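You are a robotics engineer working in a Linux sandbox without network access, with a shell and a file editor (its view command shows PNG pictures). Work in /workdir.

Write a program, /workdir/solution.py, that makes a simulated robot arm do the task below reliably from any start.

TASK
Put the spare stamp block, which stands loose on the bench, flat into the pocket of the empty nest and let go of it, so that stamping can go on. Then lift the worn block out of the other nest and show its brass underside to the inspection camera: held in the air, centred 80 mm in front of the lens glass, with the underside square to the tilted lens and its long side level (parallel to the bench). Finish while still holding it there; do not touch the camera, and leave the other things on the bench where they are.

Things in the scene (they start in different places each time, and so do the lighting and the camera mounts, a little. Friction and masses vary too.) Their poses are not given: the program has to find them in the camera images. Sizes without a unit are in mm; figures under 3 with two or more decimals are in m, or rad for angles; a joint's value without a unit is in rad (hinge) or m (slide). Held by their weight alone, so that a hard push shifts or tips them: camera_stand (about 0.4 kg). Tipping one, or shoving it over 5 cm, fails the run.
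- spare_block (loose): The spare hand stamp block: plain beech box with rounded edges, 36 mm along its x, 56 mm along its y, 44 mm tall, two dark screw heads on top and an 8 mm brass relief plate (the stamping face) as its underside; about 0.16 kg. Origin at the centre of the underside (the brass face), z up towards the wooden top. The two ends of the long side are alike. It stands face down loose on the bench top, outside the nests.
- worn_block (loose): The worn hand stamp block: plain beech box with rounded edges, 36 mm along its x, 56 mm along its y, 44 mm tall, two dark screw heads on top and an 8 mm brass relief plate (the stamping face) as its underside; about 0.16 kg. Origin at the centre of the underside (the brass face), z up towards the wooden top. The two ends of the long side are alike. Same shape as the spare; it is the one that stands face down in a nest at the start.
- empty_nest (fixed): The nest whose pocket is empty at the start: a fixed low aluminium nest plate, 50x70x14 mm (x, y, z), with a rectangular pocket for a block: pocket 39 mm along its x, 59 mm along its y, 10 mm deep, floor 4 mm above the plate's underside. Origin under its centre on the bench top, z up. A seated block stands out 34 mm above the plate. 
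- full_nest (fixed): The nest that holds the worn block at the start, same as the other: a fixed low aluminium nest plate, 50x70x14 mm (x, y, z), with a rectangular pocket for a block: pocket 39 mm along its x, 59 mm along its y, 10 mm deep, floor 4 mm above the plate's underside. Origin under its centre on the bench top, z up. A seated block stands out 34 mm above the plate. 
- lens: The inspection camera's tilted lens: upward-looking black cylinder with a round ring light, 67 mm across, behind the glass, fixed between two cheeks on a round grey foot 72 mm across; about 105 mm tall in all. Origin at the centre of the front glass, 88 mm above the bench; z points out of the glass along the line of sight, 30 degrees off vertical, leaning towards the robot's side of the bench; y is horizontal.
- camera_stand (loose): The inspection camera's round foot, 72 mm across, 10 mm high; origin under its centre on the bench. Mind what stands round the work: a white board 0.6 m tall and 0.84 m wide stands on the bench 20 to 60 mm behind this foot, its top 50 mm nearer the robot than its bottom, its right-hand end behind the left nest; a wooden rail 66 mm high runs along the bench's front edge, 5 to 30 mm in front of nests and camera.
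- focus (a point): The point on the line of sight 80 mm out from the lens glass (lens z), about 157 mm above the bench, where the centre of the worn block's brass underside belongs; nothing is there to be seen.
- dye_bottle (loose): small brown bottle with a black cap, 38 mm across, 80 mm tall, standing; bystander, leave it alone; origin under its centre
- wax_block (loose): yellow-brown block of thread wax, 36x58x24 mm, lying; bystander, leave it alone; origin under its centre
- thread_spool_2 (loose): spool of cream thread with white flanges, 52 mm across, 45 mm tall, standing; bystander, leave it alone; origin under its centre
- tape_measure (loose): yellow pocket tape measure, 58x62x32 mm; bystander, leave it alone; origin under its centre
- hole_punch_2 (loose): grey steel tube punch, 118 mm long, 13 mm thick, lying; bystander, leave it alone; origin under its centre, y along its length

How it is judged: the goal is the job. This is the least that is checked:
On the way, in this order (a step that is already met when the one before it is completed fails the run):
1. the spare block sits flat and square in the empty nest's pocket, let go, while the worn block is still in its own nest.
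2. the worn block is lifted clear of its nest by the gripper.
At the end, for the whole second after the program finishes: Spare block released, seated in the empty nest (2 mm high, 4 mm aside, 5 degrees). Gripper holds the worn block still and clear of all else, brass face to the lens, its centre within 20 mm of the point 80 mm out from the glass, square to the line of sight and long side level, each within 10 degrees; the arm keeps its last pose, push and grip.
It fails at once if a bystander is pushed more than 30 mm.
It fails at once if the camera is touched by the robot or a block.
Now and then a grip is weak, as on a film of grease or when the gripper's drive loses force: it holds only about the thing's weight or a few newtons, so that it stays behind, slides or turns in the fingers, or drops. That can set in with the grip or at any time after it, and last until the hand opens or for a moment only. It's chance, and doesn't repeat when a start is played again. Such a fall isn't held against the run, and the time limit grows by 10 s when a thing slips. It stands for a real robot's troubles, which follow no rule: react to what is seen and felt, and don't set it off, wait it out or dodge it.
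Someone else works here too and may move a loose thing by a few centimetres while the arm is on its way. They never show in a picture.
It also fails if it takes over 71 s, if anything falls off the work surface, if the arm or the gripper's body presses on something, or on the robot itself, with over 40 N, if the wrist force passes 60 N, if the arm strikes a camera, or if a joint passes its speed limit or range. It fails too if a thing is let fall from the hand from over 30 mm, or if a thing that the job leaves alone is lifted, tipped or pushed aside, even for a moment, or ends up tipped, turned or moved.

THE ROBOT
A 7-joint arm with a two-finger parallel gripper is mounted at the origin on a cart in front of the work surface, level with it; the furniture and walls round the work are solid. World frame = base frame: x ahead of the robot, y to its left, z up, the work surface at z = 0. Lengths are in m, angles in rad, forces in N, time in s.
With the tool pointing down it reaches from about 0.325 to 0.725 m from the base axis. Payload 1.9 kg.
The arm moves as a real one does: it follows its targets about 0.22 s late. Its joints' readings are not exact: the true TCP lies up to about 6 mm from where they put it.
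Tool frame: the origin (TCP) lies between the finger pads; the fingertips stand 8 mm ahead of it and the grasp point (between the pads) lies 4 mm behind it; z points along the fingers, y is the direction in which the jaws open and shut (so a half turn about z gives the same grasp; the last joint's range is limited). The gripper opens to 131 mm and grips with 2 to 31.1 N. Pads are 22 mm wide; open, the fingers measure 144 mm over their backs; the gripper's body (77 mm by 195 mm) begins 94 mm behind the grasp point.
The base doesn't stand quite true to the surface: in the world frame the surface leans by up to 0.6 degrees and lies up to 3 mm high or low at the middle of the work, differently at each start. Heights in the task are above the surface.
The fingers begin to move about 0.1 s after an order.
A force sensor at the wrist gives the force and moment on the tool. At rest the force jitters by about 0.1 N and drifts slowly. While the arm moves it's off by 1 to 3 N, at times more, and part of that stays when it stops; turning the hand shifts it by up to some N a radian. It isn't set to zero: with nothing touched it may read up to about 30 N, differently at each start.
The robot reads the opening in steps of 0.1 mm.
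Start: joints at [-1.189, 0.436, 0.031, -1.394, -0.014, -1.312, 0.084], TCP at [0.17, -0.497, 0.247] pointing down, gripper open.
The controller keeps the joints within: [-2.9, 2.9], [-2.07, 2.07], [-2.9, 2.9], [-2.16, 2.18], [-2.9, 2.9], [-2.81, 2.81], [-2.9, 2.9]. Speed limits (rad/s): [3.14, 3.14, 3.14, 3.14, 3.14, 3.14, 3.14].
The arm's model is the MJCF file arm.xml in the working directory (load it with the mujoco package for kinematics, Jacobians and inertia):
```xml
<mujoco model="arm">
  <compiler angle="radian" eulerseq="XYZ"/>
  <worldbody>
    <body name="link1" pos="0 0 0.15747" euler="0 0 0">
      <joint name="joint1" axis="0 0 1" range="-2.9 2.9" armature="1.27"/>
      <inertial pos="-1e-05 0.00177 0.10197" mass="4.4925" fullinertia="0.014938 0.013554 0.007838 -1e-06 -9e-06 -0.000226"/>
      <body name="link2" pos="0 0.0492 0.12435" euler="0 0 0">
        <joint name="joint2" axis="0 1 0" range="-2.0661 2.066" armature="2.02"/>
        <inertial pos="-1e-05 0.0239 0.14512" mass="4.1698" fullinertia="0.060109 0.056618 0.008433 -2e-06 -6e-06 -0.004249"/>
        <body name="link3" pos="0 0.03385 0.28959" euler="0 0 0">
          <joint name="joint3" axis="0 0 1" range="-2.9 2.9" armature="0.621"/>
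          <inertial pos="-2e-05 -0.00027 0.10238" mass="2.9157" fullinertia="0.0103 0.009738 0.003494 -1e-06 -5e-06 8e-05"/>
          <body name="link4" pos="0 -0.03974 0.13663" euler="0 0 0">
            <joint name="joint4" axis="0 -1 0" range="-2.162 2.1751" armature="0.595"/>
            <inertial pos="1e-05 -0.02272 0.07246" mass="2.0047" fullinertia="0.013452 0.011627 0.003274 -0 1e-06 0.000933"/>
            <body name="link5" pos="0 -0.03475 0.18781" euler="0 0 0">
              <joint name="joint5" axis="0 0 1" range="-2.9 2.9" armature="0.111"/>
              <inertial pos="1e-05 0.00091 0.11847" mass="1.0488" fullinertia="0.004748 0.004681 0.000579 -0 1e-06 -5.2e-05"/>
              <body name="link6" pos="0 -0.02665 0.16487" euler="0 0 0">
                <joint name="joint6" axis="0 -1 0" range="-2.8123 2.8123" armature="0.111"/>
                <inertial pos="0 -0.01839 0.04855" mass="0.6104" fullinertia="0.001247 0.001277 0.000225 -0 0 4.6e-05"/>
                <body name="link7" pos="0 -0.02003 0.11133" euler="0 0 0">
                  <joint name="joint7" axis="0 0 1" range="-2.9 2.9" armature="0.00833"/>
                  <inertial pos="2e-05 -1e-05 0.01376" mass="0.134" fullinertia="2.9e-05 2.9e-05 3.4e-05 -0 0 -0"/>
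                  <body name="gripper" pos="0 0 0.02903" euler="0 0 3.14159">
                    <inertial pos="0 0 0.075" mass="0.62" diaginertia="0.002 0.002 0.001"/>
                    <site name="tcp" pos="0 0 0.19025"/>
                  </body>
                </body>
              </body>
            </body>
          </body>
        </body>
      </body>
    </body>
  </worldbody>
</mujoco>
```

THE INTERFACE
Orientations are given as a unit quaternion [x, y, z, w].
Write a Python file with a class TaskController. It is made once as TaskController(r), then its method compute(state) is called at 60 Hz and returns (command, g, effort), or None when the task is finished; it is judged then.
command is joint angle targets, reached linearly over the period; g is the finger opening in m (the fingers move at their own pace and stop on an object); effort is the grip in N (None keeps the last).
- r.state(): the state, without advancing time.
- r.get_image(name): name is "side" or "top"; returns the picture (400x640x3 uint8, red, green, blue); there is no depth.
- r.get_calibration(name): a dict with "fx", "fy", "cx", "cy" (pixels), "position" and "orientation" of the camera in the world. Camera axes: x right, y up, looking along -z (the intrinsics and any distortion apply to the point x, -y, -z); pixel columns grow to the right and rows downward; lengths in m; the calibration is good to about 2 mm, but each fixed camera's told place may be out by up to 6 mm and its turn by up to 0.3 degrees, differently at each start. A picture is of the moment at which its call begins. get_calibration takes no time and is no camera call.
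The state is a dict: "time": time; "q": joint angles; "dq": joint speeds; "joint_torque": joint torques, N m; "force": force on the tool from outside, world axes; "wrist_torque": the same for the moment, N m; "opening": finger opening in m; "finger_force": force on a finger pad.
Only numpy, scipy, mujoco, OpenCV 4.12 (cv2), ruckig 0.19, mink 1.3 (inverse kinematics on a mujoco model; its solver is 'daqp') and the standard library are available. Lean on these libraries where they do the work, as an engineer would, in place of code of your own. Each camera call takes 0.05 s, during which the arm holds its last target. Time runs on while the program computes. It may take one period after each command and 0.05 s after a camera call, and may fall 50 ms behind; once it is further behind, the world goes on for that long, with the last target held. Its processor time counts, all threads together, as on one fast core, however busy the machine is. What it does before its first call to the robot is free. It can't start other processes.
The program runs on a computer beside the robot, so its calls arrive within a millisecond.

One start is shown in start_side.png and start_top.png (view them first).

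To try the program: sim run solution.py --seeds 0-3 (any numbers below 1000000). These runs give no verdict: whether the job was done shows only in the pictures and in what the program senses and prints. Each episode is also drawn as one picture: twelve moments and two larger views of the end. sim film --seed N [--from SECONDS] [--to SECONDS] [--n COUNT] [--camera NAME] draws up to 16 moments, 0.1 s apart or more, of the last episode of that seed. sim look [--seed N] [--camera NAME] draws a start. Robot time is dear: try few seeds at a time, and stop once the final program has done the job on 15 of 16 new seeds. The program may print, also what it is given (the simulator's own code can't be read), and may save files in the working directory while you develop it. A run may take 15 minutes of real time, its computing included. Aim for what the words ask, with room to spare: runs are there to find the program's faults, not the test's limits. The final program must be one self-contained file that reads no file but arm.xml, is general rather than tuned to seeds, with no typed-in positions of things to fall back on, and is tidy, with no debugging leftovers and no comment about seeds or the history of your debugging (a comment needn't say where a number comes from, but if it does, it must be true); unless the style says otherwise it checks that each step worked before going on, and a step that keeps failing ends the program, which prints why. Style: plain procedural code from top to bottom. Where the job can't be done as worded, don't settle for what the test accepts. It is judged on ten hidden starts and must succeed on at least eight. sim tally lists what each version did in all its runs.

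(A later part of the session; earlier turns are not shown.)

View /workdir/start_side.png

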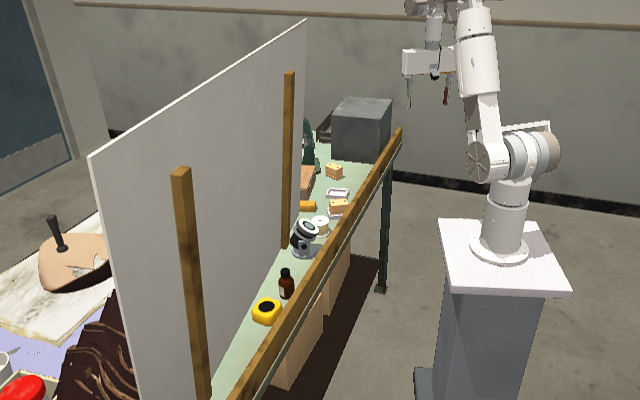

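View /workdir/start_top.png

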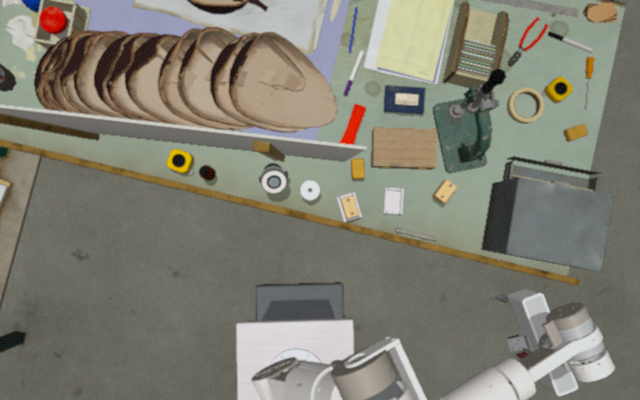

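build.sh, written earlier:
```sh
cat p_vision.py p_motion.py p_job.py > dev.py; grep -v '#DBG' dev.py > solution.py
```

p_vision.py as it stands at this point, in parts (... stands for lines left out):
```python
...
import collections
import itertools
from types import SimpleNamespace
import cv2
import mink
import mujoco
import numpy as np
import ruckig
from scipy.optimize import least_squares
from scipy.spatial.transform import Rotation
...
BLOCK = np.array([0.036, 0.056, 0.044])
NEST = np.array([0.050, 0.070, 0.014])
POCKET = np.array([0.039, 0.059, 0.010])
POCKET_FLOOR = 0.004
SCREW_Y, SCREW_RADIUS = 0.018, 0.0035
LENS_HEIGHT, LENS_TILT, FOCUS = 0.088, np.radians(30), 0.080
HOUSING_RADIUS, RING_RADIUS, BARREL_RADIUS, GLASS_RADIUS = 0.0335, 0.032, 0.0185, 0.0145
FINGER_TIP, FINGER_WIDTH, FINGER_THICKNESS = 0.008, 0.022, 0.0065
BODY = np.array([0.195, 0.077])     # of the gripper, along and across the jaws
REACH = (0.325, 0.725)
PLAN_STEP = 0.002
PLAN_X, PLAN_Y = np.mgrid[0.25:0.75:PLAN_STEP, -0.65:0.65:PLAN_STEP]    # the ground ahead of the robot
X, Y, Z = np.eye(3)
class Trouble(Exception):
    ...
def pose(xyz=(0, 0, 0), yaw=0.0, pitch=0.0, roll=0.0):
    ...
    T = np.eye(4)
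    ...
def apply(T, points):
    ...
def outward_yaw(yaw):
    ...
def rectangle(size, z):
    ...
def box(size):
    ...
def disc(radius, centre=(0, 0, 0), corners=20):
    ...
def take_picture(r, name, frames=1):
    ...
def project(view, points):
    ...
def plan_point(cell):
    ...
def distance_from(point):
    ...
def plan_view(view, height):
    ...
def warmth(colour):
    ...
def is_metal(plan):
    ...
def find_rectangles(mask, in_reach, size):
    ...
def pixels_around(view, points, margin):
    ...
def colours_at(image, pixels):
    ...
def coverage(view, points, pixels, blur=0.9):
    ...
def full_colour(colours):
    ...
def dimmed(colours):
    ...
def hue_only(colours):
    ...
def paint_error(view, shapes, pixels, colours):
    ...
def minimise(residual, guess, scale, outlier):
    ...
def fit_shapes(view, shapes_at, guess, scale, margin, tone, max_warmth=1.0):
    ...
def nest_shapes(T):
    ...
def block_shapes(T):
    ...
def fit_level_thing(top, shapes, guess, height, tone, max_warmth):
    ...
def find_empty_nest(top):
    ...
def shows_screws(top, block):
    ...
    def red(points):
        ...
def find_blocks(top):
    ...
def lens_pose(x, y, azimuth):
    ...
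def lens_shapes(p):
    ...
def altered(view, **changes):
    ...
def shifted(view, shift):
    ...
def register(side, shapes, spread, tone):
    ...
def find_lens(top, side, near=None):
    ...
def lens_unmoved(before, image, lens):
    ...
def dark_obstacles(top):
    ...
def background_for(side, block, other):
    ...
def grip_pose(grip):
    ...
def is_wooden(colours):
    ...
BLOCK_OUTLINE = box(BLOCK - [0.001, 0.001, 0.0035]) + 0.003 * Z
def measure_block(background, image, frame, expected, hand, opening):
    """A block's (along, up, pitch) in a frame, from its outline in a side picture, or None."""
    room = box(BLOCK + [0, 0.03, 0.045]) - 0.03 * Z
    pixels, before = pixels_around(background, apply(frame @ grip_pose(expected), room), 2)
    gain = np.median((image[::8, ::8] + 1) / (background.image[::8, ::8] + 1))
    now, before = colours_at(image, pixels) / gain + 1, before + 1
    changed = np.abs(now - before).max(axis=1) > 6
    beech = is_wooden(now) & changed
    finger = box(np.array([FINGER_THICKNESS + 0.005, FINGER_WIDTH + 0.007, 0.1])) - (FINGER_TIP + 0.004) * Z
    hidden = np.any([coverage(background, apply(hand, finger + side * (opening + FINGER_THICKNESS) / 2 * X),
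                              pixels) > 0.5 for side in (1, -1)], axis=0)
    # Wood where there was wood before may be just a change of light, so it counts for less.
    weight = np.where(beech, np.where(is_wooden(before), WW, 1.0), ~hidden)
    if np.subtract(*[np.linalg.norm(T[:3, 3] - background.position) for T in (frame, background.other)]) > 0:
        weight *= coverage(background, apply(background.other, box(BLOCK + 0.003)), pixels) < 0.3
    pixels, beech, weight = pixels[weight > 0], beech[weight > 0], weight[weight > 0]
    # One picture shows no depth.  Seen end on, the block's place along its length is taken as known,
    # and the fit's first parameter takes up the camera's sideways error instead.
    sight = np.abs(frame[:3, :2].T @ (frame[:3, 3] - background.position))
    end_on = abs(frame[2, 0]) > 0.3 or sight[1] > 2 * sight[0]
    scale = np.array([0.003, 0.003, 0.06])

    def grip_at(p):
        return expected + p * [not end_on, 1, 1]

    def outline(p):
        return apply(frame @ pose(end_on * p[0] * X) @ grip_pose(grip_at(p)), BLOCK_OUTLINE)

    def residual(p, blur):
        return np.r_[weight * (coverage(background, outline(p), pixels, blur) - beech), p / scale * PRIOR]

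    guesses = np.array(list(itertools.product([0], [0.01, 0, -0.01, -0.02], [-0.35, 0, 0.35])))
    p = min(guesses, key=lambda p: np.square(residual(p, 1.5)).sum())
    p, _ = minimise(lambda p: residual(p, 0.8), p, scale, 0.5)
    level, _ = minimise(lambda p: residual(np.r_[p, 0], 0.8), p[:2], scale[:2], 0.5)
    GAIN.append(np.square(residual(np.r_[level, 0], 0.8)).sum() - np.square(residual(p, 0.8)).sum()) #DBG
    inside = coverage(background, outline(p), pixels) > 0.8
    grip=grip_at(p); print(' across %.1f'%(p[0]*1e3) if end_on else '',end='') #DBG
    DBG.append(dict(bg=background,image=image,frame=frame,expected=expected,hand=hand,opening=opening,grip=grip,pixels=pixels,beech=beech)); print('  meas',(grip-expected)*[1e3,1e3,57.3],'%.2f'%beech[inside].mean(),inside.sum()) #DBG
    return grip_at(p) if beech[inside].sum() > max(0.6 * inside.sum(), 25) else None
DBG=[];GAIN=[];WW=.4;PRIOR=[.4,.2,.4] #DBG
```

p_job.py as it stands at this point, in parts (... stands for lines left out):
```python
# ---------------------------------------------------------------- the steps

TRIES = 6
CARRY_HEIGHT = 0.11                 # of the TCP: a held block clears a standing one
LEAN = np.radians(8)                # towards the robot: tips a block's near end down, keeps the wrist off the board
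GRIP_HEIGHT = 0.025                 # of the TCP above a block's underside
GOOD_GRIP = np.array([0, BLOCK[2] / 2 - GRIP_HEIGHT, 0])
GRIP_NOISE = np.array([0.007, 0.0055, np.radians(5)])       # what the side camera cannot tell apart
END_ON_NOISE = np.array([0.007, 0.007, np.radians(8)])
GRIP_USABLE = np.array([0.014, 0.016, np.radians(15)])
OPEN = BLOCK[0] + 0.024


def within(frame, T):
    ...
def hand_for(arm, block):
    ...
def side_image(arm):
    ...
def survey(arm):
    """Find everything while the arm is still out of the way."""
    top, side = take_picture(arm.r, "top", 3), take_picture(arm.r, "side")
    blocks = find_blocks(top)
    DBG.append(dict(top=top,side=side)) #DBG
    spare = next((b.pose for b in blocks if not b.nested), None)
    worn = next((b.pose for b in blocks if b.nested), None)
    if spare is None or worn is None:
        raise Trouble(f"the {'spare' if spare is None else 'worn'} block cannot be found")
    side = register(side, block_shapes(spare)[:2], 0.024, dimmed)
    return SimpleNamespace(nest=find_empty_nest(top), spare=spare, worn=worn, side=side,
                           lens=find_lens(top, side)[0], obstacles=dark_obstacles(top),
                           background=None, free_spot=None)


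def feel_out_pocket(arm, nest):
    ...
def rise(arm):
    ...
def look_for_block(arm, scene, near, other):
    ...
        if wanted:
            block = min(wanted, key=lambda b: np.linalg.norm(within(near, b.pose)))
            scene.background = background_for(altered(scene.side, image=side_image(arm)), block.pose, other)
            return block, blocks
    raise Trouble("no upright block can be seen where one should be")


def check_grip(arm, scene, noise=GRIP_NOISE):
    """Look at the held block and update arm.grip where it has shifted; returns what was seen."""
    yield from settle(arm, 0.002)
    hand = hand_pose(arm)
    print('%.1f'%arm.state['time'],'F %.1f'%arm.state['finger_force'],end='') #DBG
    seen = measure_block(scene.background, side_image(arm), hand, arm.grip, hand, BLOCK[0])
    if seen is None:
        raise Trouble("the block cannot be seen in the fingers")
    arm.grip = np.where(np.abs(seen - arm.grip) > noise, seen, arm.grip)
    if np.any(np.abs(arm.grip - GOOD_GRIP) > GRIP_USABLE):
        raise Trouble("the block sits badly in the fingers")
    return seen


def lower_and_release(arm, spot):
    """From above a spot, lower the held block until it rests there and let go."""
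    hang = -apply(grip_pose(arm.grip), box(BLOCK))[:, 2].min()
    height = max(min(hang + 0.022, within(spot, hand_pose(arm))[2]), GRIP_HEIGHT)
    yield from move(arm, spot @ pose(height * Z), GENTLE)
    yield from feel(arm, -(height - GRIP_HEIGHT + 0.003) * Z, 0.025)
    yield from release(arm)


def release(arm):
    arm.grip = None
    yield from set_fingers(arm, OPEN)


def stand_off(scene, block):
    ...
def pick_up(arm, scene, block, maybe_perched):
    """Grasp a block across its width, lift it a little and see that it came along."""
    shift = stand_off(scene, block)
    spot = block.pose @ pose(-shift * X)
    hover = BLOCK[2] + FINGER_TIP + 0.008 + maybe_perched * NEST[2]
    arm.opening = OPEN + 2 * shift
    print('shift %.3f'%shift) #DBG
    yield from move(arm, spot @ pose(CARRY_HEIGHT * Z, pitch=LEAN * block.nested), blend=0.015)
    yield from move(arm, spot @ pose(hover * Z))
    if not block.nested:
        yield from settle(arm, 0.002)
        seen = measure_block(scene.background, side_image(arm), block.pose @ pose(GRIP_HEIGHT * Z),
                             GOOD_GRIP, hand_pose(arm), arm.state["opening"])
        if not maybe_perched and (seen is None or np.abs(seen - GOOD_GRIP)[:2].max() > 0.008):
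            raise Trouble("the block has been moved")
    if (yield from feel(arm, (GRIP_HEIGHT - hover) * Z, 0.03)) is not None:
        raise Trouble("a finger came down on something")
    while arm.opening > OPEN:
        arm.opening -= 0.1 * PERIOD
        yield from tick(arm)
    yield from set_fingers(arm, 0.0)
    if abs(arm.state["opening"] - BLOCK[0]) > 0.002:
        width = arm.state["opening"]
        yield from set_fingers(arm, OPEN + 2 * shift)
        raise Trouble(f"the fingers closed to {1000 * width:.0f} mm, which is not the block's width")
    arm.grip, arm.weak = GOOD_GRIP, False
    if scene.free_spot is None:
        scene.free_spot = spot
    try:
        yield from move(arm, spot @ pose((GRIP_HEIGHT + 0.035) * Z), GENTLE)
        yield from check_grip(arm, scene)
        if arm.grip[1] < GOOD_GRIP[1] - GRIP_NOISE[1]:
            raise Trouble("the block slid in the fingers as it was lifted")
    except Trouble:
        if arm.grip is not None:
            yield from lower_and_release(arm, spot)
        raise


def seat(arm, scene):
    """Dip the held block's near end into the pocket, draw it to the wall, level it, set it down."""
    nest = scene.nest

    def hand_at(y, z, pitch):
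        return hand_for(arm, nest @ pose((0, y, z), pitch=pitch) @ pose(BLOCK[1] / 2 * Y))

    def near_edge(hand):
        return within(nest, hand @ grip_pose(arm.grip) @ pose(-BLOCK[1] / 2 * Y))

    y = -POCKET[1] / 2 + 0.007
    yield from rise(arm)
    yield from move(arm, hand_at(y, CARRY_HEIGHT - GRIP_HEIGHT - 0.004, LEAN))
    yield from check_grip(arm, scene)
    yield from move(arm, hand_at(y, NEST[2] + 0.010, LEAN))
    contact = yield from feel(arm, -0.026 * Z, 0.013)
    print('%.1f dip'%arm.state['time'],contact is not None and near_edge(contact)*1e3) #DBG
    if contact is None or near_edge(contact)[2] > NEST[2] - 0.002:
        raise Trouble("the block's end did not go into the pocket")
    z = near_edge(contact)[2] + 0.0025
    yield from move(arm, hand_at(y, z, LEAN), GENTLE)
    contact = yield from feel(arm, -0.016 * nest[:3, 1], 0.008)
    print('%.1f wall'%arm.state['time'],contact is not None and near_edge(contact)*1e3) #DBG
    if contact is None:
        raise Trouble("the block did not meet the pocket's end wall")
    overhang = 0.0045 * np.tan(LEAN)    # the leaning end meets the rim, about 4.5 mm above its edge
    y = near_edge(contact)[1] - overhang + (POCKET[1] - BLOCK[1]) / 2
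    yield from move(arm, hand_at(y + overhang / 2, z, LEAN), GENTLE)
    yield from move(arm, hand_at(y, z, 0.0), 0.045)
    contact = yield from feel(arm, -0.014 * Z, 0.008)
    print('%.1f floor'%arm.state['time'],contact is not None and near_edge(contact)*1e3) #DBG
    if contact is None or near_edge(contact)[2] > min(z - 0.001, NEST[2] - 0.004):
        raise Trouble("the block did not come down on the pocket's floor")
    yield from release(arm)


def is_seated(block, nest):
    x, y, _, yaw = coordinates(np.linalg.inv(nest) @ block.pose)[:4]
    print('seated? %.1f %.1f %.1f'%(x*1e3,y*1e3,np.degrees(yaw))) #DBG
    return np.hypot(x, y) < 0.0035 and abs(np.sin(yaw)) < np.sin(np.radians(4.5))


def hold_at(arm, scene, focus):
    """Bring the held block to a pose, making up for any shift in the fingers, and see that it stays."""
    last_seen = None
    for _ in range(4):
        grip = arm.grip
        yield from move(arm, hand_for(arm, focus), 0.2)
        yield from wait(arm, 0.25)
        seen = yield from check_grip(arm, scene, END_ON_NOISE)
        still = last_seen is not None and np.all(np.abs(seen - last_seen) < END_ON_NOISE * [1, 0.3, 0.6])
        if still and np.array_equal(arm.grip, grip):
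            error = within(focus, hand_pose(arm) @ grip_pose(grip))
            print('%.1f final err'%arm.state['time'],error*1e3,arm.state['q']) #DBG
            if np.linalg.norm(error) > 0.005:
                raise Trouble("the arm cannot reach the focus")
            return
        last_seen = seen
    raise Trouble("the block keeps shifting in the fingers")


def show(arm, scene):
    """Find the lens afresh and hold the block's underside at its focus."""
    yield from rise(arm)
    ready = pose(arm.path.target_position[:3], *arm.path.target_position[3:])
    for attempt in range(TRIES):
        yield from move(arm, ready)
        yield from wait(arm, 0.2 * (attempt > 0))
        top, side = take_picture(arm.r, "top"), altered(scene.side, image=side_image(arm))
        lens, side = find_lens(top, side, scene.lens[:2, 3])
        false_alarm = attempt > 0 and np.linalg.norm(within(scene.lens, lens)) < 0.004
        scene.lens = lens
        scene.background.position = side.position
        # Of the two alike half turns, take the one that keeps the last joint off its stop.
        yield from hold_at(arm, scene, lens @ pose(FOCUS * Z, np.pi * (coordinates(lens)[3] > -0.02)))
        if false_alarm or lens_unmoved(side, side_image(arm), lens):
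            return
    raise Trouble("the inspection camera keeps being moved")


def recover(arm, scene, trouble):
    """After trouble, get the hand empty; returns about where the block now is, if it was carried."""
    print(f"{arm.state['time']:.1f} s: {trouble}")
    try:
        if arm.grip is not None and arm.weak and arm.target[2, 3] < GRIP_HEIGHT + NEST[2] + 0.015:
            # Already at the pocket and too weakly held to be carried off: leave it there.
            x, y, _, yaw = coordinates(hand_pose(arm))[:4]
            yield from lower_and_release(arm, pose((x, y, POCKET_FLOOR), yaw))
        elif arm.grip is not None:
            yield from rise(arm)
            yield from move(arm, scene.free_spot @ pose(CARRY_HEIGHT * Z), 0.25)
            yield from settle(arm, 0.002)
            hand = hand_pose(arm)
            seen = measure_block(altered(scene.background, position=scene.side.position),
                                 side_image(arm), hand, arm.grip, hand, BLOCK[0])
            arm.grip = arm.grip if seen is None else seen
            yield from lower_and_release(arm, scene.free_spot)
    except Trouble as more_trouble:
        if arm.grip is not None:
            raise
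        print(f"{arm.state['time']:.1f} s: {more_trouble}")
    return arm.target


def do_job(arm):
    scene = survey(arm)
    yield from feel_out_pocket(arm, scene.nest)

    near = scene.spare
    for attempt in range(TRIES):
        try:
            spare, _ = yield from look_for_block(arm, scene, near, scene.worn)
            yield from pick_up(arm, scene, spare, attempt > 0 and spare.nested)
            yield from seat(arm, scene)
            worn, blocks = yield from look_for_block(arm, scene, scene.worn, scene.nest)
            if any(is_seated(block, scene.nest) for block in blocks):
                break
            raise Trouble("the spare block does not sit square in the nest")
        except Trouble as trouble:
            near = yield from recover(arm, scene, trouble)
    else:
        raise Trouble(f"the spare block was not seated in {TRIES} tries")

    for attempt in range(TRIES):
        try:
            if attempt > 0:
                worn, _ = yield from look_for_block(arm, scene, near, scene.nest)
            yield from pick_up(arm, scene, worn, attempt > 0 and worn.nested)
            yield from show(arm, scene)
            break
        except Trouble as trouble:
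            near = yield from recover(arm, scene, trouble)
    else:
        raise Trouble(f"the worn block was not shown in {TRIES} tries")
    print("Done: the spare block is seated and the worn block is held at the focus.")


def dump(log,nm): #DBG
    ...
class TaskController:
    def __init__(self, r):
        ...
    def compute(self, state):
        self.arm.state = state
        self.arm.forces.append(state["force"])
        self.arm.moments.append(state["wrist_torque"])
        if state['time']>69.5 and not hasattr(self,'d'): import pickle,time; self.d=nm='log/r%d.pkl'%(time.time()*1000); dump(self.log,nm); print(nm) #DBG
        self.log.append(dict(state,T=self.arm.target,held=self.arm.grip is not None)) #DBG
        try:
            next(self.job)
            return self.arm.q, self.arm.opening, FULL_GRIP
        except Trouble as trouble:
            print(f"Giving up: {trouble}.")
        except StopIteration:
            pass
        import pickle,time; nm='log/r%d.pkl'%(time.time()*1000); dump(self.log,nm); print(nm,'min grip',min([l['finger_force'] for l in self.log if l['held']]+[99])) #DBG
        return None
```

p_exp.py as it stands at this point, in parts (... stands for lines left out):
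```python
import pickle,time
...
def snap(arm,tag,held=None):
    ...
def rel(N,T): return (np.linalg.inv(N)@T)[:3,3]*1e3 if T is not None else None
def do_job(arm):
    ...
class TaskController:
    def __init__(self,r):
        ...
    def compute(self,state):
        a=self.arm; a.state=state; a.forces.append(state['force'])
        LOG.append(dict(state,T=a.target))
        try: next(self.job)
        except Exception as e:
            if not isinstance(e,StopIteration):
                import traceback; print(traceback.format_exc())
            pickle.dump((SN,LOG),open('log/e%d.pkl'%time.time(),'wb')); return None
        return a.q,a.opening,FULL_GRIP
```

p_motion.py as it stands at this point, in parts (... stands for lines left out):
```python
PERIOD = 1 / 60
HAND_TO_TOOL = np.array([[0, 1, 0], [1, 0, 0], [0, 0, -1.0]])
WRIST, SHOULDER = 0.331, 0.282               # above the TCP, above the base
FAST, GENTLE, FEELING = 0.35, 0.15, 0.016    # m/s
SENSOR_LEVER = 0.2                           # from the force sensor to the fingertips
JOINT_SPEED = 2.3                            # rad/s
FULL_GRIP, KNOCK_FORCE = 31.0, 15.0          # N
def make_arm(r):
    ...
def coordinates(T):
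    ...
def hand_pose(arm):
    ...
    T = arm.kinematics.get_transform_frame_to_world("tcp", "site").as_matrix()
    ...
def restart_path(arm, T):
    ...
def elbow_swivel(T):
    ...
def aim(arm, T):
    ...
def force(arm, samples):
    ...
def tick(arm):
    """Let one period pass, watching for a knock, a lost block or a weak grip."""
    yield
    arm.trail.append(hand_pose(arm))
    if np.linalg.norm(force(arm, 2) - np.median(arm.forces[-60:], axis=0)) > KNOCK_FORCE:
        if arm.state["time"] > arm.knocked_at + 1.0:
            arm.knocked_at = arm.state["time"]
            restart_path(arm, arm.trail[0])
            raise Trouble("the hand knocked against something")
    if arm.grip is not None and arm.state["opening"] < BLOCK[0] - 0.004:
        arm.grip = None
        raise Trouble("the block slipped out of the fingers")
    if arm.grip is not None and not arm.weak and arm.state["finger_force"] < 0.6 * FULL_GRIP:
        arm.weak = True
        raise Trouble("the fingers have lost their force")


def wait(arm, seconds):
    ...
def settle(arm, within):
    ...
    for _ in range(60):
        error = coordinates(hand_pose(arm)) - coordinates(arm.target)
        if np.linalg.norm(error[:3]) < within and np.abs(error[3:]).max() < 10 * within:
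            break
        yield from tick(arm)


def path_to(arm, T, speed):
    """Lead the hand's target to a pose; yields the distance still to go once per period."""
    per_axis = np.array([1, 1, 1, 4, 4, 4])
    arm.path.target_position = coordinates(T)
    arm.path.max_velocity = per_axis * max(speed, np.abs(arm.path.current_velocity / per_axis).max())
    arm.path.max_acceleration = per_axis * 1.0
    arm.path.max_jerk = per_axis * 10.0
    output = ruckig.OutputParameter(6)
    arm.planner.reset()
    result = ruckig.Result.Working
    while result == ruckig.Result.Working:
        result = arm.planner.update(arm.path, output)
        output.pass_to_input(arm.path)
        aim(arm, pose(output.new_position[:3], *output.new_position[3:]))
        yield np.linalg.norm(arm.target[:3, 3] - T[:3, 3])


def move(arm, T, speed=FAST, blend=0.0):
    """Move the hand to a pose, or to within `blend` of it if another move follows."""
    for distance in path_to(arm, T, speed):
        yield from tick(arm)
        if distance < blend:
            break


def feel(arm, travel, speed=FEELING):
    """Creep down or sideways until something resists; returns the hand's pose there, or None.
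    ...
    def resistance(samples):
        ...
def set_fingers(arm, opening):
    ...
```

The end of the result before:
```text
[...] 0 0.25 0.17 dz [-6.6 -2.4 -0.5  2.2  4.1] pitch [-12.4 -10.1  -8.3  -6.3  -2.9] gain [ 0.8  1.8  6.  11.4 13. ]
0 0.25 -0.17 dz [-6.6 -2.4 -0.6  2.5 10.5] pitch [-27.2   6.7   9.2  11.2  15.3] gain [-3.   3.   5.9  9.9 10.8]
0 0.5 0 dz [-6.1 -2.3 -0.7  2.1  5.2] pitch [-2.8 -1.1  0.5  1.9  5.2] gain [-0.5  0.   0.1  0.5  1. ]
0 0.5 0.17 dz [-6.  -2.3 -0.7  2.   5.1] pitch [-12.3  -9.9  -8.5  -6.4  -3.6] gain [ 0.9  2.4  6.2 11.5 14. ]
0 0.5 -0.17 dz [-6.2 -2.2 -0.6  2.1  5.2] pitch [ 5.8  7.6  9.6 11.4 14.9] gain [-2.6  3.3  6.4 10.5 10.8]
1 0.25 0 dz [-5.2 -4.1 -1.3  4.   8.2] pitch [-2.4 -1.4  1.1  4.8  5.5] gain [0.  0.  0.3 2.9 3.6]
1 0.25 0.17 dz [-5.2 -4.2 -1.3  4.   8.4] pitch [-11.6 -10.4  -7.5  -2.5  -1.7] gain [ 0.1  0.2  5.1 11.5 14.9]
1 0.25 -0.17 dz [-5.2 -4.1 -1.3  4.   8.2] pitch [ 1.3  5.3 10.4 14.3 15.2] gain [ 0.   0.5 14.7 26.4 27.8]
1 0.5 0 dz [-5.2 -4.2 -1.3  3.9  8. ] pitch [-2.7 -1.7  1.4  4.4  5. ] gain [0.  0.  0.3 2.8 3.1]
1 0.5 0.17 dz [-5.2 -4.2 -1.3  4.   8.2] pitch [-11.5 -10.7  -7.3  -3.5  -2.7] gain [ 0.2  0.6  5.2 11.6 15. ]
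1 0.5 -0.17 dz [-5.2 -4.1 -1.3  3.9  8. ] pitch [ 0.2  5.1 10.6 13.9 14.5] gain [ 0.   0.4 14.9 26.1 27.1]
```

```bash
cd /workdir; python - <<'E'
s=open('p_vision.py').read()
s=''.join(l for l in s.splitlines(True) if 'GAIN.append' not in l and 'level, _ =' not in l)
s=s.replace("DBG=[];GAIN=[];WW=.4;PRIOR=[.4,.2,.4] #DBG","DBG=[] #DBG").replace("WW, 1.0","0.5, 1.0")
s=s.replace("        return np.r_[weight * (coverage(background, outline(p), pixels, blur) - beech), p / scale * PRIOR]","        mismatch = weight * (coverage(background, outline(p), pixels, blur) - beech)\n        return np.r_[mismatch, p / scale * [0.4, 0.2, 0.4]]")
open('p_vision.py','w').write(s)
s=open('p_job.py').read()
a=s.index("GRIP_NOISE ="); b=s.index("OPEN =")
s=s[:a]+'''GRIP_NOISE = np.array([0.007, 0.006, np.radians(6)])        # a smaller shift may be the camera's error
GRIP_USABLE = np.array([0.014, 0.016, np.radians(15)])
'''+s[b:]
a=s.index("def check_grip"); b=s.index("def lower_and_release")
s=s[:a]+'''def see_grip(arm, scene):
    """How the held block sits in the hand, according to the side camera."""
    yield from settle(arm, 0.002)
    hand = hand_pose(arm)
    print('%.1f'%arm.state['time'],'F %.1f'%arm.state['finger_force'],end='') #DBG
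    seen = measure_block(scene.background, side_image(arm), hand, arm.grip, hand, BLOCK[0])
    if seen is None:
        raise Trouble("the block cannot be seen in the fingers")
    return seen


def check_grip(arm, scene):
    """Look at the held block's long side and set arm.grip; it must be good enough to go on with."""
    seen = yield from see_grip(arm, scene)
    arm.grip = np.where(np.abs(seen - GOOD_GRIP) > GRIP_NOISE, seen, GOOD_GRIP)
    if np.any(np.abs(arm.grip - GOOD_GRIP) > GRIP_USABLE):
        raise Trouble("the block sits badly in the fingers")


'''+s[b:]
s=s.replace("GOOD_GRIP[1] - GRIP_NOISE[1]:","GOOD_GRIP[1] - 0.009:")
s=s.replace('''    if not block.nested:
        yield from settle''','''    doubted = scene.doubted is not None and np.linalg.norm(within(scene.doubted, block.pose)) < 0.003
    if not block.nested and not doubted:
        yield from settle''')
s=s.replace('''        if not maybe_perched and (seen is None or np.abs(seen - GOOD_GRIP)[:2].max() > 0.008):
''','''        if seen is None or np.abs(seen - GOOD_GRIP)[:2].max() > 0.007:
            scene.doubted = block.pose    # if the top camera finds it here again, that settles it
''').replace("free_spot=None)","free_spot=None, doubted=None)").replace('"the block has been moved"','"the block seems to have been moved"')
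a=s.index("def hold_at"); b=s.index("def show(")
s=s[:a]+'''def hold_at(arm, scene, focus):
    """Bring the held block to a pose, making up for any slide in the fingers, and see that it stays."""
    last_seen = None
    for _ in range(4):
        yield from move(arm, hand_for(arm, focus), 0.2)
        yield from wait(arm, 0.25)
        seen = yield from see_grip(arm, scene)
        _, slide, turn = np.abs(seen - arm.grip)
        if turn > np.radians(9) or abs(seen[1] - GOOD_GRIP[1]) > GRIP_USABLE[1]:
            raise Trouble("the block has turned or slid too far in the fingers")
        if slide > GRIP_NOISE[1]:
            arm.grip = np.array([arm.grip[0], seen[1], arm.grip[2]])
        elif last_seen is not None and abs(seen[1] - last_seen[1]) < 0.0015:
            error = within(focus, hand_pose(arm) @ grip_pose(arm.grip))
            print('%.1f final err'%arm.state['time'],error*1e3,arm.state['q'],'grip',(arm.grip-GOOD_GRIP)*[1e3,1e3,57.3]) #DBG
            if np.linalg.norm(error) > 0.005:
                raise Trouble("the arm cannot reach the focus")
            return
        last_seen = seen
    raise Trouble("the block keeps sliding in the fingers")


'''+s[b:]
s=s.replace('''        yield from wait(arm, 0.2 * (attempt > 0))
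''','''        yield from check_grip(arm, scene)
''')
open('p_job.py','w').write(s)
E
sh build.sh
python - <<'E'
s=open('dev.py').read()
k="    contact = yield from feel(arm, -0.026 * Z, 0.013)\n"
for n,off in(('x','(0.006,0,0)'),('y','(0,0.004,0)')):
    t=s.replace(k,'''    if not hasattr(arm,'inj'):
        arm.inj=1; yield from move(arm, pose(nest[:3,:3]@np.array(%s))@hand_at(y,NEST[2]+.004,0)); yield from settle(arm,.001); arm.opening=.045; arm.grip=None; yield from wait(arm,.5); raise Trouble('INJECTED')
'''%off+k); open(f'inj_{n}.py','w').write(t)
t=s.replace("return self.arm.q, self.arm.opening, FULL_GRIP","""a=self.arm
            if a.target[2,3]>.16 and a.grip is not None and not hasattr(a,'inj'): a.inj=1
            if getattr(a,'inj',0)==1 and a.grip is None: a.inj=2
            return a.q,a.opening,2.0 if getattr(a,'inj',0)==1 else FULL_GRIP"""); open('inj_w.py','w').write(t)
E
F="drawn|^    lens 0|shift 0.000"
(sim run inj_x.py --seeds 34 | grep -v -E "$F") > o1 & (sim run inj_y.py --seeds 27 | grep -v -E "$F") >o2 & (sim run inj_w.py --seeds 30 | grep -v -E "$F") > o3; wait; cat o1 o2 o3
```

```text
seed 34: stopped at 47.00 s: the program stopped with an error, or used up its computing time (47.0 s, 1.33 s of it while the program computed)
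  peaks (forces smoothed over 0.04 s; joint_speed as a share of its limit): {'wrist_N': 19.15, 'joint_speed': 0.49}
  printed:
    Traceback (most recent call last):
      File "/workdir/inj_x.py", line 919, in compute
        next(self.job)
        ~~~~^^^^^^^^^^
      File "/workdir/inj_x.py", line 893, in do_job
        yield from show(arm, scene)
      File "/workdir/inj_x.py", line 839, in show
        yield from hold_at(arm, scene, lens @ pose(FOCUS * Z, np.pi * (coordinates(lens)[3] > -0.02)))
      File "/workdir/inj_x.py", line 808, in hold_at
        yield from move(arm, hand_for(arm, focus), 0.2)
      File "/workdir/inj_x.py", line 533, in move
        for distance in path_to(arm, T, speed):
                        ~~~~~~~^^^^^^^^^^^^^^^
      File "/workdir/inj_x.py", line 525, in path_to
        result = arm.planner.update(arm.path, output)
    ruckig.RuckigError: 
    [ruckig] error in step 2 in dof: 1 for t sync: 0.000000 input: 
    inp.synchronization = Synchronization.Phase
    inp.current_position = [0.469058495362248, 0.09298518411987643, 0.178932667397366, -0.350697486691888, -3.148028535751097e-17, -0.5235987755982988]
    inp.current_velocity = [1.387778780781446e-17, 3.33066907387547e-16, 0, 5.551115123125783e-17, -1.387778780781446e-17, 0]
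    inp.current_acceleration = [0, 0, 0, 0, 0, 0]
    inp.target_position = [0.469058495362248, 0.09298518411987626, 0.178932667397366, -0.3506974866918879, 0, -0.5235987755982988]
    inp.target_velocity = [0, 0, 0, 0, 0, 0]
    inp.target_acceleration = [0, 0, 0, 0, 0, 0]
    inp.max_velocity = [0.2, 0.2, 0.2, 0.8, 0.8, 0.8]
    inp.max_acceleration = [1, 1, 1, 4, 4, 4]
    inp.max_jerk = [10, 10, 10, 40, 40, 40]
    inp.max_position = [inf, inf, inf, inf, inf, inf]
    inp.min_position = [-inf, -inf, -inf, -inf, -inf, -inf]
    
    nest misfit 0.04
    8.3 offset [-0.46  8.86 -5.67]
    10.0 look [ 442.3 -409.8    0.   -57. ] [ 444.9 -158.7    4.   -84.8] 0.07 0.27
      meas [-0.29 -0.62 -0.61] 1.00 190
    14.5 s: the block slipped out of the fingers
    14.5 s: the hand knocked against something
    15.9 look [ 428.8 -387.8    0.   -56.9] [ 445.  -158.7    4.   -84.9] 0.09 0.27
      meas [ 1.36 -0.42  0.22] 1.00 194
    20.6 F 30.9  meas [-1.21 -0.55 -0.18] 1.00 154
    22.0 F 31.0  meas [ 0.77 -1.1   2.02] 1.00 168
    23.9 s: INJECTED
    25.3 look [ 456.9 -283.4    4.   -74.4] [ 445.  -158.7    4.   -84.9] 0.18 0.27
    30.3 F 31.0  meas [0.45 8.72 1.73] 1.00 147
    31.2 F 31.0  meas [0.2  0.59 0.5 ] 1.00 146
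    33.9 dip [ -0.   -22.44   5.84]
    35.6 wall [  0.12 -28.32   8.44]
    37.4 floor [  0.11 -27.48   6.57]
    39.4 look [ 448.9 -281.3    4.   -75.3] [ 445.  -158.8    4.   -84.9] 0.11 0.26
    seated? -0.3 0.4 -0.1
    44.0 F 31.0  meas [-0.03 -2.51  1.04] 0.98 165
    44.8 F 31.0  meas [ 0.5  -0.08  0.65] 0.95 171
    47.0 F 31.0 across -1.0  meas [ 0.   -0.86 -4.15] 0.99 325
1 run
seed 27: stopped at 30.93 s: the arm or the gripper's body pressed on something with over 40 N (arm wrist1 on picture_board_c0) (30.93 s, 0.75 s of it while the program computed)
  peaks (forces smoothed over 0.04 s; joint_speed as a share of its limit): {'wrist_N': 7.75, 'joint_speed': 0.43}; upsets: ['spare_block was moved 32 mm at 1.4 s']
  printed:
    nest misfit 0.17
    7.6 offset [-7.78  4.62 -1.12]
    9.6 look [ 475.4 -278.     4.   -97.9] [ 466.6 -409.1    0.   -73.5] 0.09 0.07
      meas [-0.3  -0.5   1.71] 0.96 188
    14.2 F 30.9  meas [0.58 0.93 1.29] 1.00 145
    16.1 F 30.9  meas [ 2.94 -0.22  0.87] 0.96 190
    17.9 s: INJECTED
    19.3 look [ 475.5 -278.     4.   -97.9] [ 465.8 -169.7    4.  -103.7] 0.09 0.15
    24.2 F 30.9  meas [ 5.2   6.51 10.13] 0.97 172
    25.3 F 30.9  meas [4.55 0.98 1.85] 0.96 171
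    27.8 dip [ -0.01 -22.49   9.24]
    29.9 wall [  0.09 -32.34  11.83]
1 run
seed 30: stopped at 47.54 s: the program stopped with an error, or used up its computing time (47.54 s, 1.34 s of it while the program computed)
  peaks (forces smoothed over 0.04 s; joint_speed as a share of its limit): {'wrist_N': 7.47, 'joint_speed': 0.36}
  printed:
    Traceback (most recent call last):
      File "/workdir/inj_w.py", line 917, in compute
        next(self.job)
        ~~~~^^^^^^^^^^
      File "/workdir/inj_w.py", line 891, in do_job
        yield from show(arm, scene)
      File "/workdir/inj_w.py", line 837, in show
        yield from hold_at(arm, scene, lens @ pose(FOCUS * Z, np.pi * (coordinates(lens)[3] > -0.02)))
      File "/workdir/inj_w.py", line 806, in hold_at
        yield from move(arm, hand_for(arm, focus), 0.2)
      File "/workdir/inj_w.py", line 533, in move
        for distance in path_to(arm, T, speed):
                        ~~~~~~~^^^^^^^^^^^^^^^
      File "/workdir/inj_w.py", line 525, in path_to
        result = arm.planner.update(arm.path, output)
    ruckig.RuckigError: 
    [ruckig] error in step 2 in dof: 3 for t sync: 0.000000 input: 
    inp.synchronization = Synchronization.Phase
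    inp.current_position = [0.4744091158793594, 0.1075421474514226, 0.178932667397366, -0.3159144340403447, 1.425725856818438e-17, -0.5235987755982989]
    inp.current_velocity = [0, 1.387778780781446e-17, -1.387778780781446e-17, 2.109423746787797e-15, 0, 0]
    inp.current_acceleration = [0, 0, 0, 0, 0, 0]
    inp.target_position = [0.4744091158793594, 0.1075421474514227, 0.1789326673973661, -0.3159144340403435, 0, -0.5235987755982988]
    inp.target_velocity = [0, 0, 0, 0, 0, 0]
    inp.target_acceleration = [0, 0, 0, 0, 0, 0]
    inp.max_velocity = [0.2, 0.2, 0.2, 0.8, 0.8, 0.8]
    inp.max_acceleration = [1, 1, 1, 4, 4, 4]
    inp.max_jerk = [10, 10, 10, 40, 40, 40]
    inp.max_position = [inf, inf, inf, inf, inf, inf]
    inp.min_position = [-inf, -inf, -inf, -inf, -inf, -inf]
    
    nest misfit 0.06
    8.1 offset [ 1.6   5.05 -2.83]
    9.7 look [ 446.1 -167.     4.   -86.8] [ 453.5 -419.9    0.   -88. ] 0.26 0.09
      meas [0.6  0.08 1.94] 0.99 168
    14.4 F 31.0  meas [ 0.59  0.26 -0.14] 1.00 116
    16.0 F 31.0  meas [ 0.91 -0.19  0.78] 1.00 172
    18.7 dip [ -0.04 -22.48   6.23]
    20.5 wall [  0.06 -29.7    8.95]
    22.7 floor [  0.04 -28.62   3.9 ]
    24.7 look [ 460.1 -275.6    4.  -106.9] [ 446.1 -167.     4.   -86.8] 0.16 0.26
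    seated? -0.2 0.0 -0.0
    29.2 F 31.0  meas [-0.94 -2.96 -0.28] 0.99 147
    30.0 F 31.0  meas [-0.74 -1.86  1.96] 0.94 177
    31.5 s: the fingers have lost their force
      meas [-0.37 -0.28  0.32] 1.00 116
    38.6 look [ 460.1 -275.6    4.  -106.9] [ 452.3 -420.4    0.   -87.5] 0.16 0.09
      meas [ 0.3  -0.01  1.45] 0.99 173
    43.2 F 31.0  meas [ 0.47 -0.08  0.08] 1.00 122
    44.0 F 31.0  meas [ 0.27 -0.13  0.87] 1.00 125
    47.5 F 31.0 across -0.1  meas [ 0.    0.42 -2.96] 0.98 365
1 run
```

```bash
cd /workdir; sim film --seed 34 --from 13.4 --to 15.2 --n 12 --camera side
```

```text
picture: /workdir/pics/part_0_34.png
```

View /workdir/pics/part_0_34.png

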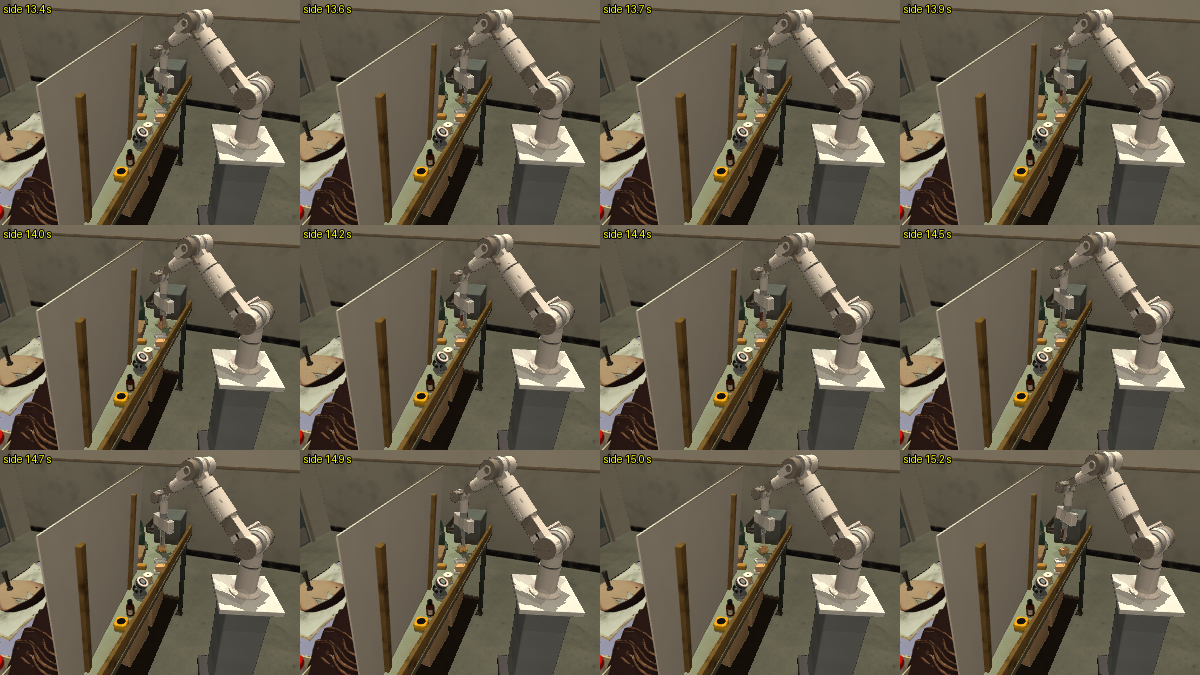

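```bash
cd /workdir; python - <<'E'
s=open('p_motion.py').read()
a=s.index("def path_to"); b=s.index("def move(")
s=s[:a]+'''def path_to(arm, T, speed):
    """Lead the hand's target to a pose; yields the distance still to go once per period."""
    path, per_axis = arm.path, np.array([1, 1, 1, 4, 4, 4])
    # Ruckig fails on differences of the size of rounding errors, so those are cleared first.
    path.target_position = np.round(coordinates(T), 5)
    path.current_position = np.round(path.current_position, 5)
    path.current_velocity = np.round(path.current_velocity, 4)
    path.current_acceleration = np.round(path.current_acceleration, 3)
    path.max_velocity = per_axis * max(speed, np.abs(path.current_velocity / per_axis).max())
    path.max_acceleration = per_axis * 1.0
    path.max_jerk = per_axis * 10.0
    output = ruckig.OutputParameter(6)
    arm.planner.reset()
    result = ruckig.Result.Working
    while result == ruckig.Result.Working:
        result = arm.planner.update(path, output)
        output.pass_to_input(path)
        aim(arm, pose(output.new_position[:3], *output.new_position[3:]))
        yield np.linalg.norm(arm.target[:3, 3] - T[:3, 3])


'''+s[b:]
s=s.replace('''        arm.grip = None
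        raise''','''        arm.grip = None
        if arm.path.current_velocity[2] < 0:    # the shut fingers must not come down on it
            restart_path(arm, hand_pose(arm))
        raise''')
open('p_motion.py','w').write(s)
s=open('p_job.py').read()
a=s.index("GRIP_NOISE ="); b=s.index("OPEN =")
s=s[:a]+'''GRIP_NOISE = 0.0065                 # a smaller shift in the fingers may be the camera's error
GRIP_USABLE = np.array([0.014, 0.016, np.radians(7)])
HOVER_HEIGHT = BLOCK[2] + FINGER_TIP + 0.008    # of the TCP: the fingertips just clear a standing block
'''+s[b:]
a=s.index("def check_grip"); b=s.index("def release(")
s=s[:a]+'''def check_grip(arm, scene):
    """Look at the held block's long side and allow for a shift.

    A turned block is refused, since tilting the hand to suit it could swing the wrist into the board.
    """
    shift = (yield from see_grip(arm, scene)) - GOOD_GRIP
    if np.any(np.abs(shift) > GRIP_USABLE):
        raise Trouble("the block sits badly in the fingers")
    arm.grip = GOOD_GRIP + shift * (np.abs(shift) > GRIP_NOISE) * [1, 1, 0]


def lower_and_release(arm, spot):
    """From above a spot, lower the held block until it rests there and let go."""
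    height = np.clip(within(spot, pose(arm.path.target_position[:3]))[2], GRIP_HEIGHT + 0.004, HOVER_HEIGHT)
    yield from move(arm, spot @ pose(height * Z), GENTLE)
    yield from feel(arm, (GRIP_HEIGHT - 0.002 - height) * Z, 0.03)
    yield from release(arm)


'''+s[b:]
s=s.replace("height = np.clip(within(spot, pose(arm.path.target_position[:3]))[2], GRIP_HEIGHT + 0.004, HOVER_HEIGHT)","height = np.clip(within(spot, arm.target)[2], GRIP_HEIGHT + 0.004, HOVER_HEIGHT)")
s=s.replace("hover = BLOCK[2] + FINGER_TIP + 0.008 + maybe","hover = HOVER_HEIGHT + maybe")
a=s.index("    try:\n        yield from move(arm, spot @ pose((GRIP_HEIGHT + 0.035)"); b=s.index("def seat(")
s=s[:a]+'''    lifted = spot @ pose(HOVER_HEIGHT * Z)
    try:
        yield from move(arm, lifted, GENTLE)
        if (yield from see_grip(arm, scene))[1] < GOOD_GRIP[1] - 0.009:
            raise Trouble("the block slid in the fingers as it was lifted")
    except Trouble:
        if arm.grip is not None:
            if arm.target[2, 3] > spot[2, 3] + GRIP_HEIGHT + 0.003:
                yield from move(arm, lifted, GENTLE)
                yield from lower_and_release(arm, spot)
            else:
                yield from move(arm, spot @ pose(GRIP_HEIGHT * Z), GENTLE)
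                yield from settle(arm, 0.001)
                yield from release(arm)
        raise


'''+s[b:]
s=s.replace("slide > GRIP_NOISE[1]","slide > GRIP_NOISE")
a=s.index("def recover"); b=s.index("def do_job")
s=s[:a]+'''def recover(arm, scene, trouble):
    """After trouble, get the hand empty; returns where the hand then is, which is near the block."""
    print(f"{arm.state['time']:.1f} s: {trouble}")
    while arm.grip is not None:
        try:
            if arm.weak and np.linalg.norm(within(scene.nest, arm.target)) < HOVER_HEIGHT:
                # At the pocket and too weakly held to be carried off: leave it there.
                yield from lower_and_release(arm, scene.nest @ pose(POCKET_FLOOR * Z))
            else:
                yield from rise(arm)
                yield from move(arm, scene.free_spot @ pose(CARRY_HEIGHT * Z), 0.25, blend=0.005)
                yield from lower_and_release(arm, scene.free_spot)
        except Trouble as more_trouble:
            print(f"{arm.state['time']:.1f} s: {more_trouble}")
            if arm.grip is not None and arm.knocks > TRIES:
                raise
    return arm.target


'''+s[b:]
s=s.replace('''    while arm.grip is not None:
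        try:
            if arm.weak''','''    for _ in range(TRIES):
        if arm.grip is None:
            return arm.target
        try:
            if arm.weak''').replace('''            if arm.grip is not None and arm.knocks > TRIES:
                raise
    return arm.target
''','''    raise Trouble("the block cannot be set down")
''')
open('p_job.py','w').write(s)
E
sh build.sh; cat > f.py <<'E'
import dev
from dev import *
dev.aim=lambda arm,T:setattr(arm,'target',T)
class R:
    def state(s): return dict(q=np.array([-1.189,0.436,0.031,-1.394,-0.014,-1.312,0.084]),force=np.zeros(3),opening=.1)
arm=make_arm(R()); rng=np.random.default_rng(0); err=0;N=0;T=arm.target;over=0
for i in range(12000):
    k=rng.integers(5)
    if k==0: T=pose(rng.uniform(0,.1,3),rng.uniform(-2,-1),.14*rng.integers(2))
    elif k==1: T=pose(rng.uniform(-.03,.03)*Z)@T
    elif k==2: T=pose(rng.uniform(-.01,.01)*T[:3,1])@arm.target
    elif k==3: T=T@pose(rng.normal(size=3)*10.**-rng.integers(3,17))
    if rng.random()<.1: restart_path(arm,arm.target)
    bl=rng.choice([0,0,.012,.04]); n=0
    try:
        for d in path_to(arm,T,rng.choice([.35,.15,.045,.2])):
            n+=1
            if d<bl: break
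    except ruckig.RuckigError as e:
        err+=1; print(str(e)[:700]) if err<3 else 0; restart_path(arm,arm.target)
    N=max(N,n)
print(err,N)
E
time python f.py
```

```text
0 760

real	0m6.460s
user	0m6.652s
sys	0m0.126s
```

```bash
cd /workdir; cat > inj.py <<'E'
s=open('dev.py').read()
k="    contact = yield from feel(arm, -0.026 * Z, 0.013)\n"
for n,off in(('x','(0.006,0,0)'),('y','(0,0.004,0)')):
    t=s.replace(k,'''    if not hasattr(arm,'inj'):
        arm.inj=1; yield from move(arm, pose(nest[:3,:3]@np.array(%s))@hand_at(y,NEST[2]+.004,0)); yield from settle(arm,.001); arm.opening=.045; arm.grip=None; yield from wait(arm,.5); raise Trouble('INJECTED')
'''%off+k); open(f'inj_{n}.py','w').write(t)
t=s.replace("return self.arm.q, self.arm.opening, FULL_GRIP","""a=self.arm
            if a.target[2,3]<.036 and a.grip is not None and a.target[2,1]>.1 and not hasattr(a,'inj'): a.inj=1
            if getattr(a,'inj',0)==1 and a.grip is None: a.inj=2
            return a.q,a.opening,2.0 if getattr(a,'inj',0)==1 else FULL_GRIP"""); open('inj_w.py','w').write(t)
E
python inj.py; F="drawn|^    lens 0|shift 0.000"
(sim run inj_x.py --seeds 31 | grep -v -E "$F") > o1 & (sim run inj_y.py --seeds 27 | grep -v -E "$F") >o2 & (sim run inj_w.py --seeds 33 | grep -v -E "$F") > o3; wait; cat o1 o2 o3
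```

```text
seed 31: ran (69.1 s, 2.02 s of it while the program computed)
  peaks (forces smoothed over 0.04 s; joint_speed as a share of its limit): {'wrist_N': 8.24, 'joint_speed': 0.56}; upsets: ['spare_block was moved 18 mm at 1.5 s']
  printed:
    nest misfit 0.08
    7.9 offset [-11.02  -0.35  -1.95]
    9.9 look [ 466.4 -291.7    4.   -92.6] [ 453.7 -399.     0.  -122.6] 0.14 0.08
      meas [1.35 1.02 2.2 ] 0.99 174
    15.3 s: the fingers have lost their force
    16.9 look [ 466.4 -291.7    4.   -92.5] [ 452.  -399.7    0.  -123.8] 0.14 0.08
      meas [-0.41  1.04  0.91] 0.99 179
    21.5 F 30.9  meas [-0.68  1.88  1.44] 1.00 159
    23.4 F 30.9  meas [-0.46  0.48 -0.09] 0.96 195
    25.3 s: INJECTED
    26.7 look [ 466.4 -291.7    4.   -92.6] [ 467.9 -163.     4.  -105.1] 0.14 0.22
    31.3 s: the fingers closed to 41 mm, which is not the block's width
    32.8 look [ 465.7 -170.9    4.  -105.5] [ 466.4 -291.7    4.   -92.4] 0.15 0.14
    37.7 F 30.9  meas [2.07 5.95 8.52] 1.00 192
    38.5 F 30.9  meas [ 2.08  6.33 11.71] 0.97 175
    38.5 s: the block sits badly in the fingers
    44.4 look [ 466.4 -291.7    4.   -92.6] [ 455.6 -402.4    0.  -122.6] 0.14 0.07
      meas [0.16 1.24 0.6 ] 0.99 176
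    49.1 F 30.9  meas [-0.91  2.07  2.89] 1.00 156
    50.9 F 30.9  meas [-0.29  0.49 -0.54] 0.96 197
    53.5 dip [  0.01 -22.52   7.99]
    55.5 wall [  0.05 -30.71  10.7 ]
    57.6 floor [ -0.02 -29.69   5.56]
    59.6 look [ 467.9 -170.5    4.  -104.5] [ 466.4 -291.7    4.   -92.6] 0.14 0.16
    seated? -0.5 -0.7 -0.2
    64.1 F 30.9  meas [-0.77  0.99  1.34] 1.00 156
    64.9 F 30.9  meas [ 0.38  1.27 -0.54] 0.99 157
    67.2 F 30.9 across 2.1  meas [ 0.   -3.41  2.57] 1.00 301
    67.6 F 30.9 across 2.2  meas [ 0.   -3.88  1.26] 1.00 294
    67.6 final err [-0.08  0.2   0.25] [ 0.55  0.33 -0.68 -1.99  0.82 -0.52  0.58] grip [0. 0. 0.]
      lens corr 0.9991056451222052
    Done: the spare block is seated and the worn block is held at the focus.
    log/r1799221721502.pkl min grip 8.248817324638367
1 run
seed 27: ran (71.87 s, 1.65 s of it while the program computed)
  peaks (forces smoothed over 0.04 s; joint_speed as a share of its limit): {'wrist_N': 7.74, 'joint_speed': 0.71}; upsets: ['spare_block was moved 32 mm at 1.4 s']
  printed:
    nest misfit 0.17
    7.6 offset [-7.78  4.62 -1.12]
    9.6 look [ 475.4 -278.     4.   -98. ] [ 466.6 -409.1    0.   -73.5] 0.09 0.07
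      meas [-0.31 -0.5   1.7 ] 0.96 188
    14.2 F 30.9  meas [0.45 1.07 1.59] 1.00 145
    16.1 F 30.9  meas [ 2.96 -0.2   0.89] 0.96 190
    18.0 s: INJECTED
    19.4 look [ 475.5 -278.     4.   -97.9] [ 465.8 -169.7    4.  -103.7] 0.09 0.15
    24.3 F 30.9  meas [ 5.22  6.39 10.29] 0.97 172
    25.0 F 30.9  meas [ 5.58  7.43 10.31] 0.98 172
    25.0 s: the block sits badly in the fingers
    31.0 look [ 475.5 -278.     4.   -97.9] [ 470.3 -409.     0.   -73.2] 0.09 0.06
      meas [-0.35  0.03  1.06] 0.95 188
    35.5 F 30.9  meas [0.53 1.26 0.66] 1.00 145
    37.5 F 30.9  meas [ 2.82 -0.18  0.41] 0.97 190
    40.0 dip [  0.01 -22.51   8.35]
    41.9 wall [  0.01 -30.59  11.04]
    44.0 floor [  0.02 -29.42   6.35]
    46.0 look [ 475.5 -278.     4.   -97.9] [ 461.7 -169.6    4.  -103.5] 0.09 0.13
    seated? 101.8 38.2 5.6
    seated? -0.4 -0.5 0.0
    50.5 F 30.9  meas [0.73 2.04 1.81] 1.00 167
    51.3 F 30.9  meas [1.11 2.12 0.37] 1.00 165
    54.0 F 30.9 across 3.3  meas [ 0.    1.36 22.38] 0.98 390
    54.0 s: the block has turned or slid too far in the fingers
    61.1 look [ 461.7 -169.5    4.  -103.5] [ 466.1 -410.5    0.   -73.6] 0.11 0.06
      meas [ 0.07 -0.87  0.18] 0.98 184
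    65.7 F 30.9  meas [0.76 1.08 3.48] 1.00 142
    66.5 F 30.9  meas [0.24 0.7  2.57] 1.00 152
    log/r1799221718927.pkl
    70.0 F 30.9 across 2.3  meas [ 0.   -4.8   4.36] 0.99 362
    70.4 F 30.9 across 2.4  meas [ 0.   -3.6   6.28] 0.99 362
    70.4 final err [-0.13  0.01  0.44] [ 1.02  0.35 -0.68 -2.05  0.2  -0.31  1.72] grip [0. 0. 0.]
      lens corr 0.9999459702043929
    Done: the spare block is seated and the worn block is held at the focus.
    log/r1799221722107.pkl min grip 30.885136127471924
1 run
seed 33: ran (59.54 s, 1.27 s of it while the program computed)
  peaks (forces smoothed over 0.04 s; joint_speed as a share of its limit): {'wrist_N': 12.31, 'joint_speed': 0.36}; upsets: ['spare_block was moved 18 mm at 9.6 s']
  printed:
    nest misfit 0.24
    8.2 offset [-3.79  0.91 -2.82]
    10.2 look [ 455.9 -285.6    4.  -101. ] [ 473.  -431.3    0.   -68.5] 0.11 0.09
      meas [ 0.58 -0.93 -0.73] 1.00 190
    14.9 F 31.0  meas [-0.69  0.38  1.74] 1.00 144
    16.9 F 31.0  meas [ 1.81 -0.16  1.62] 0.94 177
    19.4 s: the fingers have lost their force
    22.4 look [ 454.4 -160.4    4.   -90.3] [ 455.9 -285.6    4.  -101. ] 0.17 0.11
    27.3 F 30.9  meas [ 2.39  4.84 10.48] 0.96 159
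    28.1 F 30.9  meas [ 2.21  5.14 11.83] 0.96 172
    28.1 s: the block sits badly in the fingers
    34.0 look [ 455.9 -285.6    4.  -101. ] [ 475.1 -432.6    0.   -69.5] 0.11 0.09
      meas [-1.11 -0.91 -1.37] 0.99 189
    38.7 F 30.9  meas [-0.05  0.4  -0.25] 1.00 145
    40.8 F 30.9  meas [ 1.77 -0.11  0.99] 0.95 176
    43.5 dip [ -0.   -22.49   6.57]
    45.5 wall [  0.15 -31.23   9.22]
    47.6 floor [  0.03 -30.04   4.55]
    49.6 look [ 455.9 -285.6    4.  -101. ] [ 455.  -160.1    4.   -90. ] 0.11 0.17
    seated? 125.6 0.6 -11.5
    seated? 0.1 0.6 -0.5
    54.1 F 31.0  meas [ 0.12 -3.76  0.44] 0.99 174
    54.9 F 31.0  meas [ 0.54 -2.72  0.52] 0.99 166
    57.7 F 31.0 across -0.5  meas [ 0.   -6.36 -1.35] 0.98 355
    58.1 F 31.0 across -0.6  meas [ 0.   -6.31 -1.49] 0.98 358
    58.1 final err [-0.03 -0.22  0.04] [ 1.06  0.36 -0.67 -2.09 -0.17 -0.32 -0.84] grip [0. 0. 0.]
      lens corr 0.9997450180645874
    Done: the spare block is seated and the worn block is held at the focus.
    log/r1799221731676.pkl min grip 1.996739599853754
1 run
```

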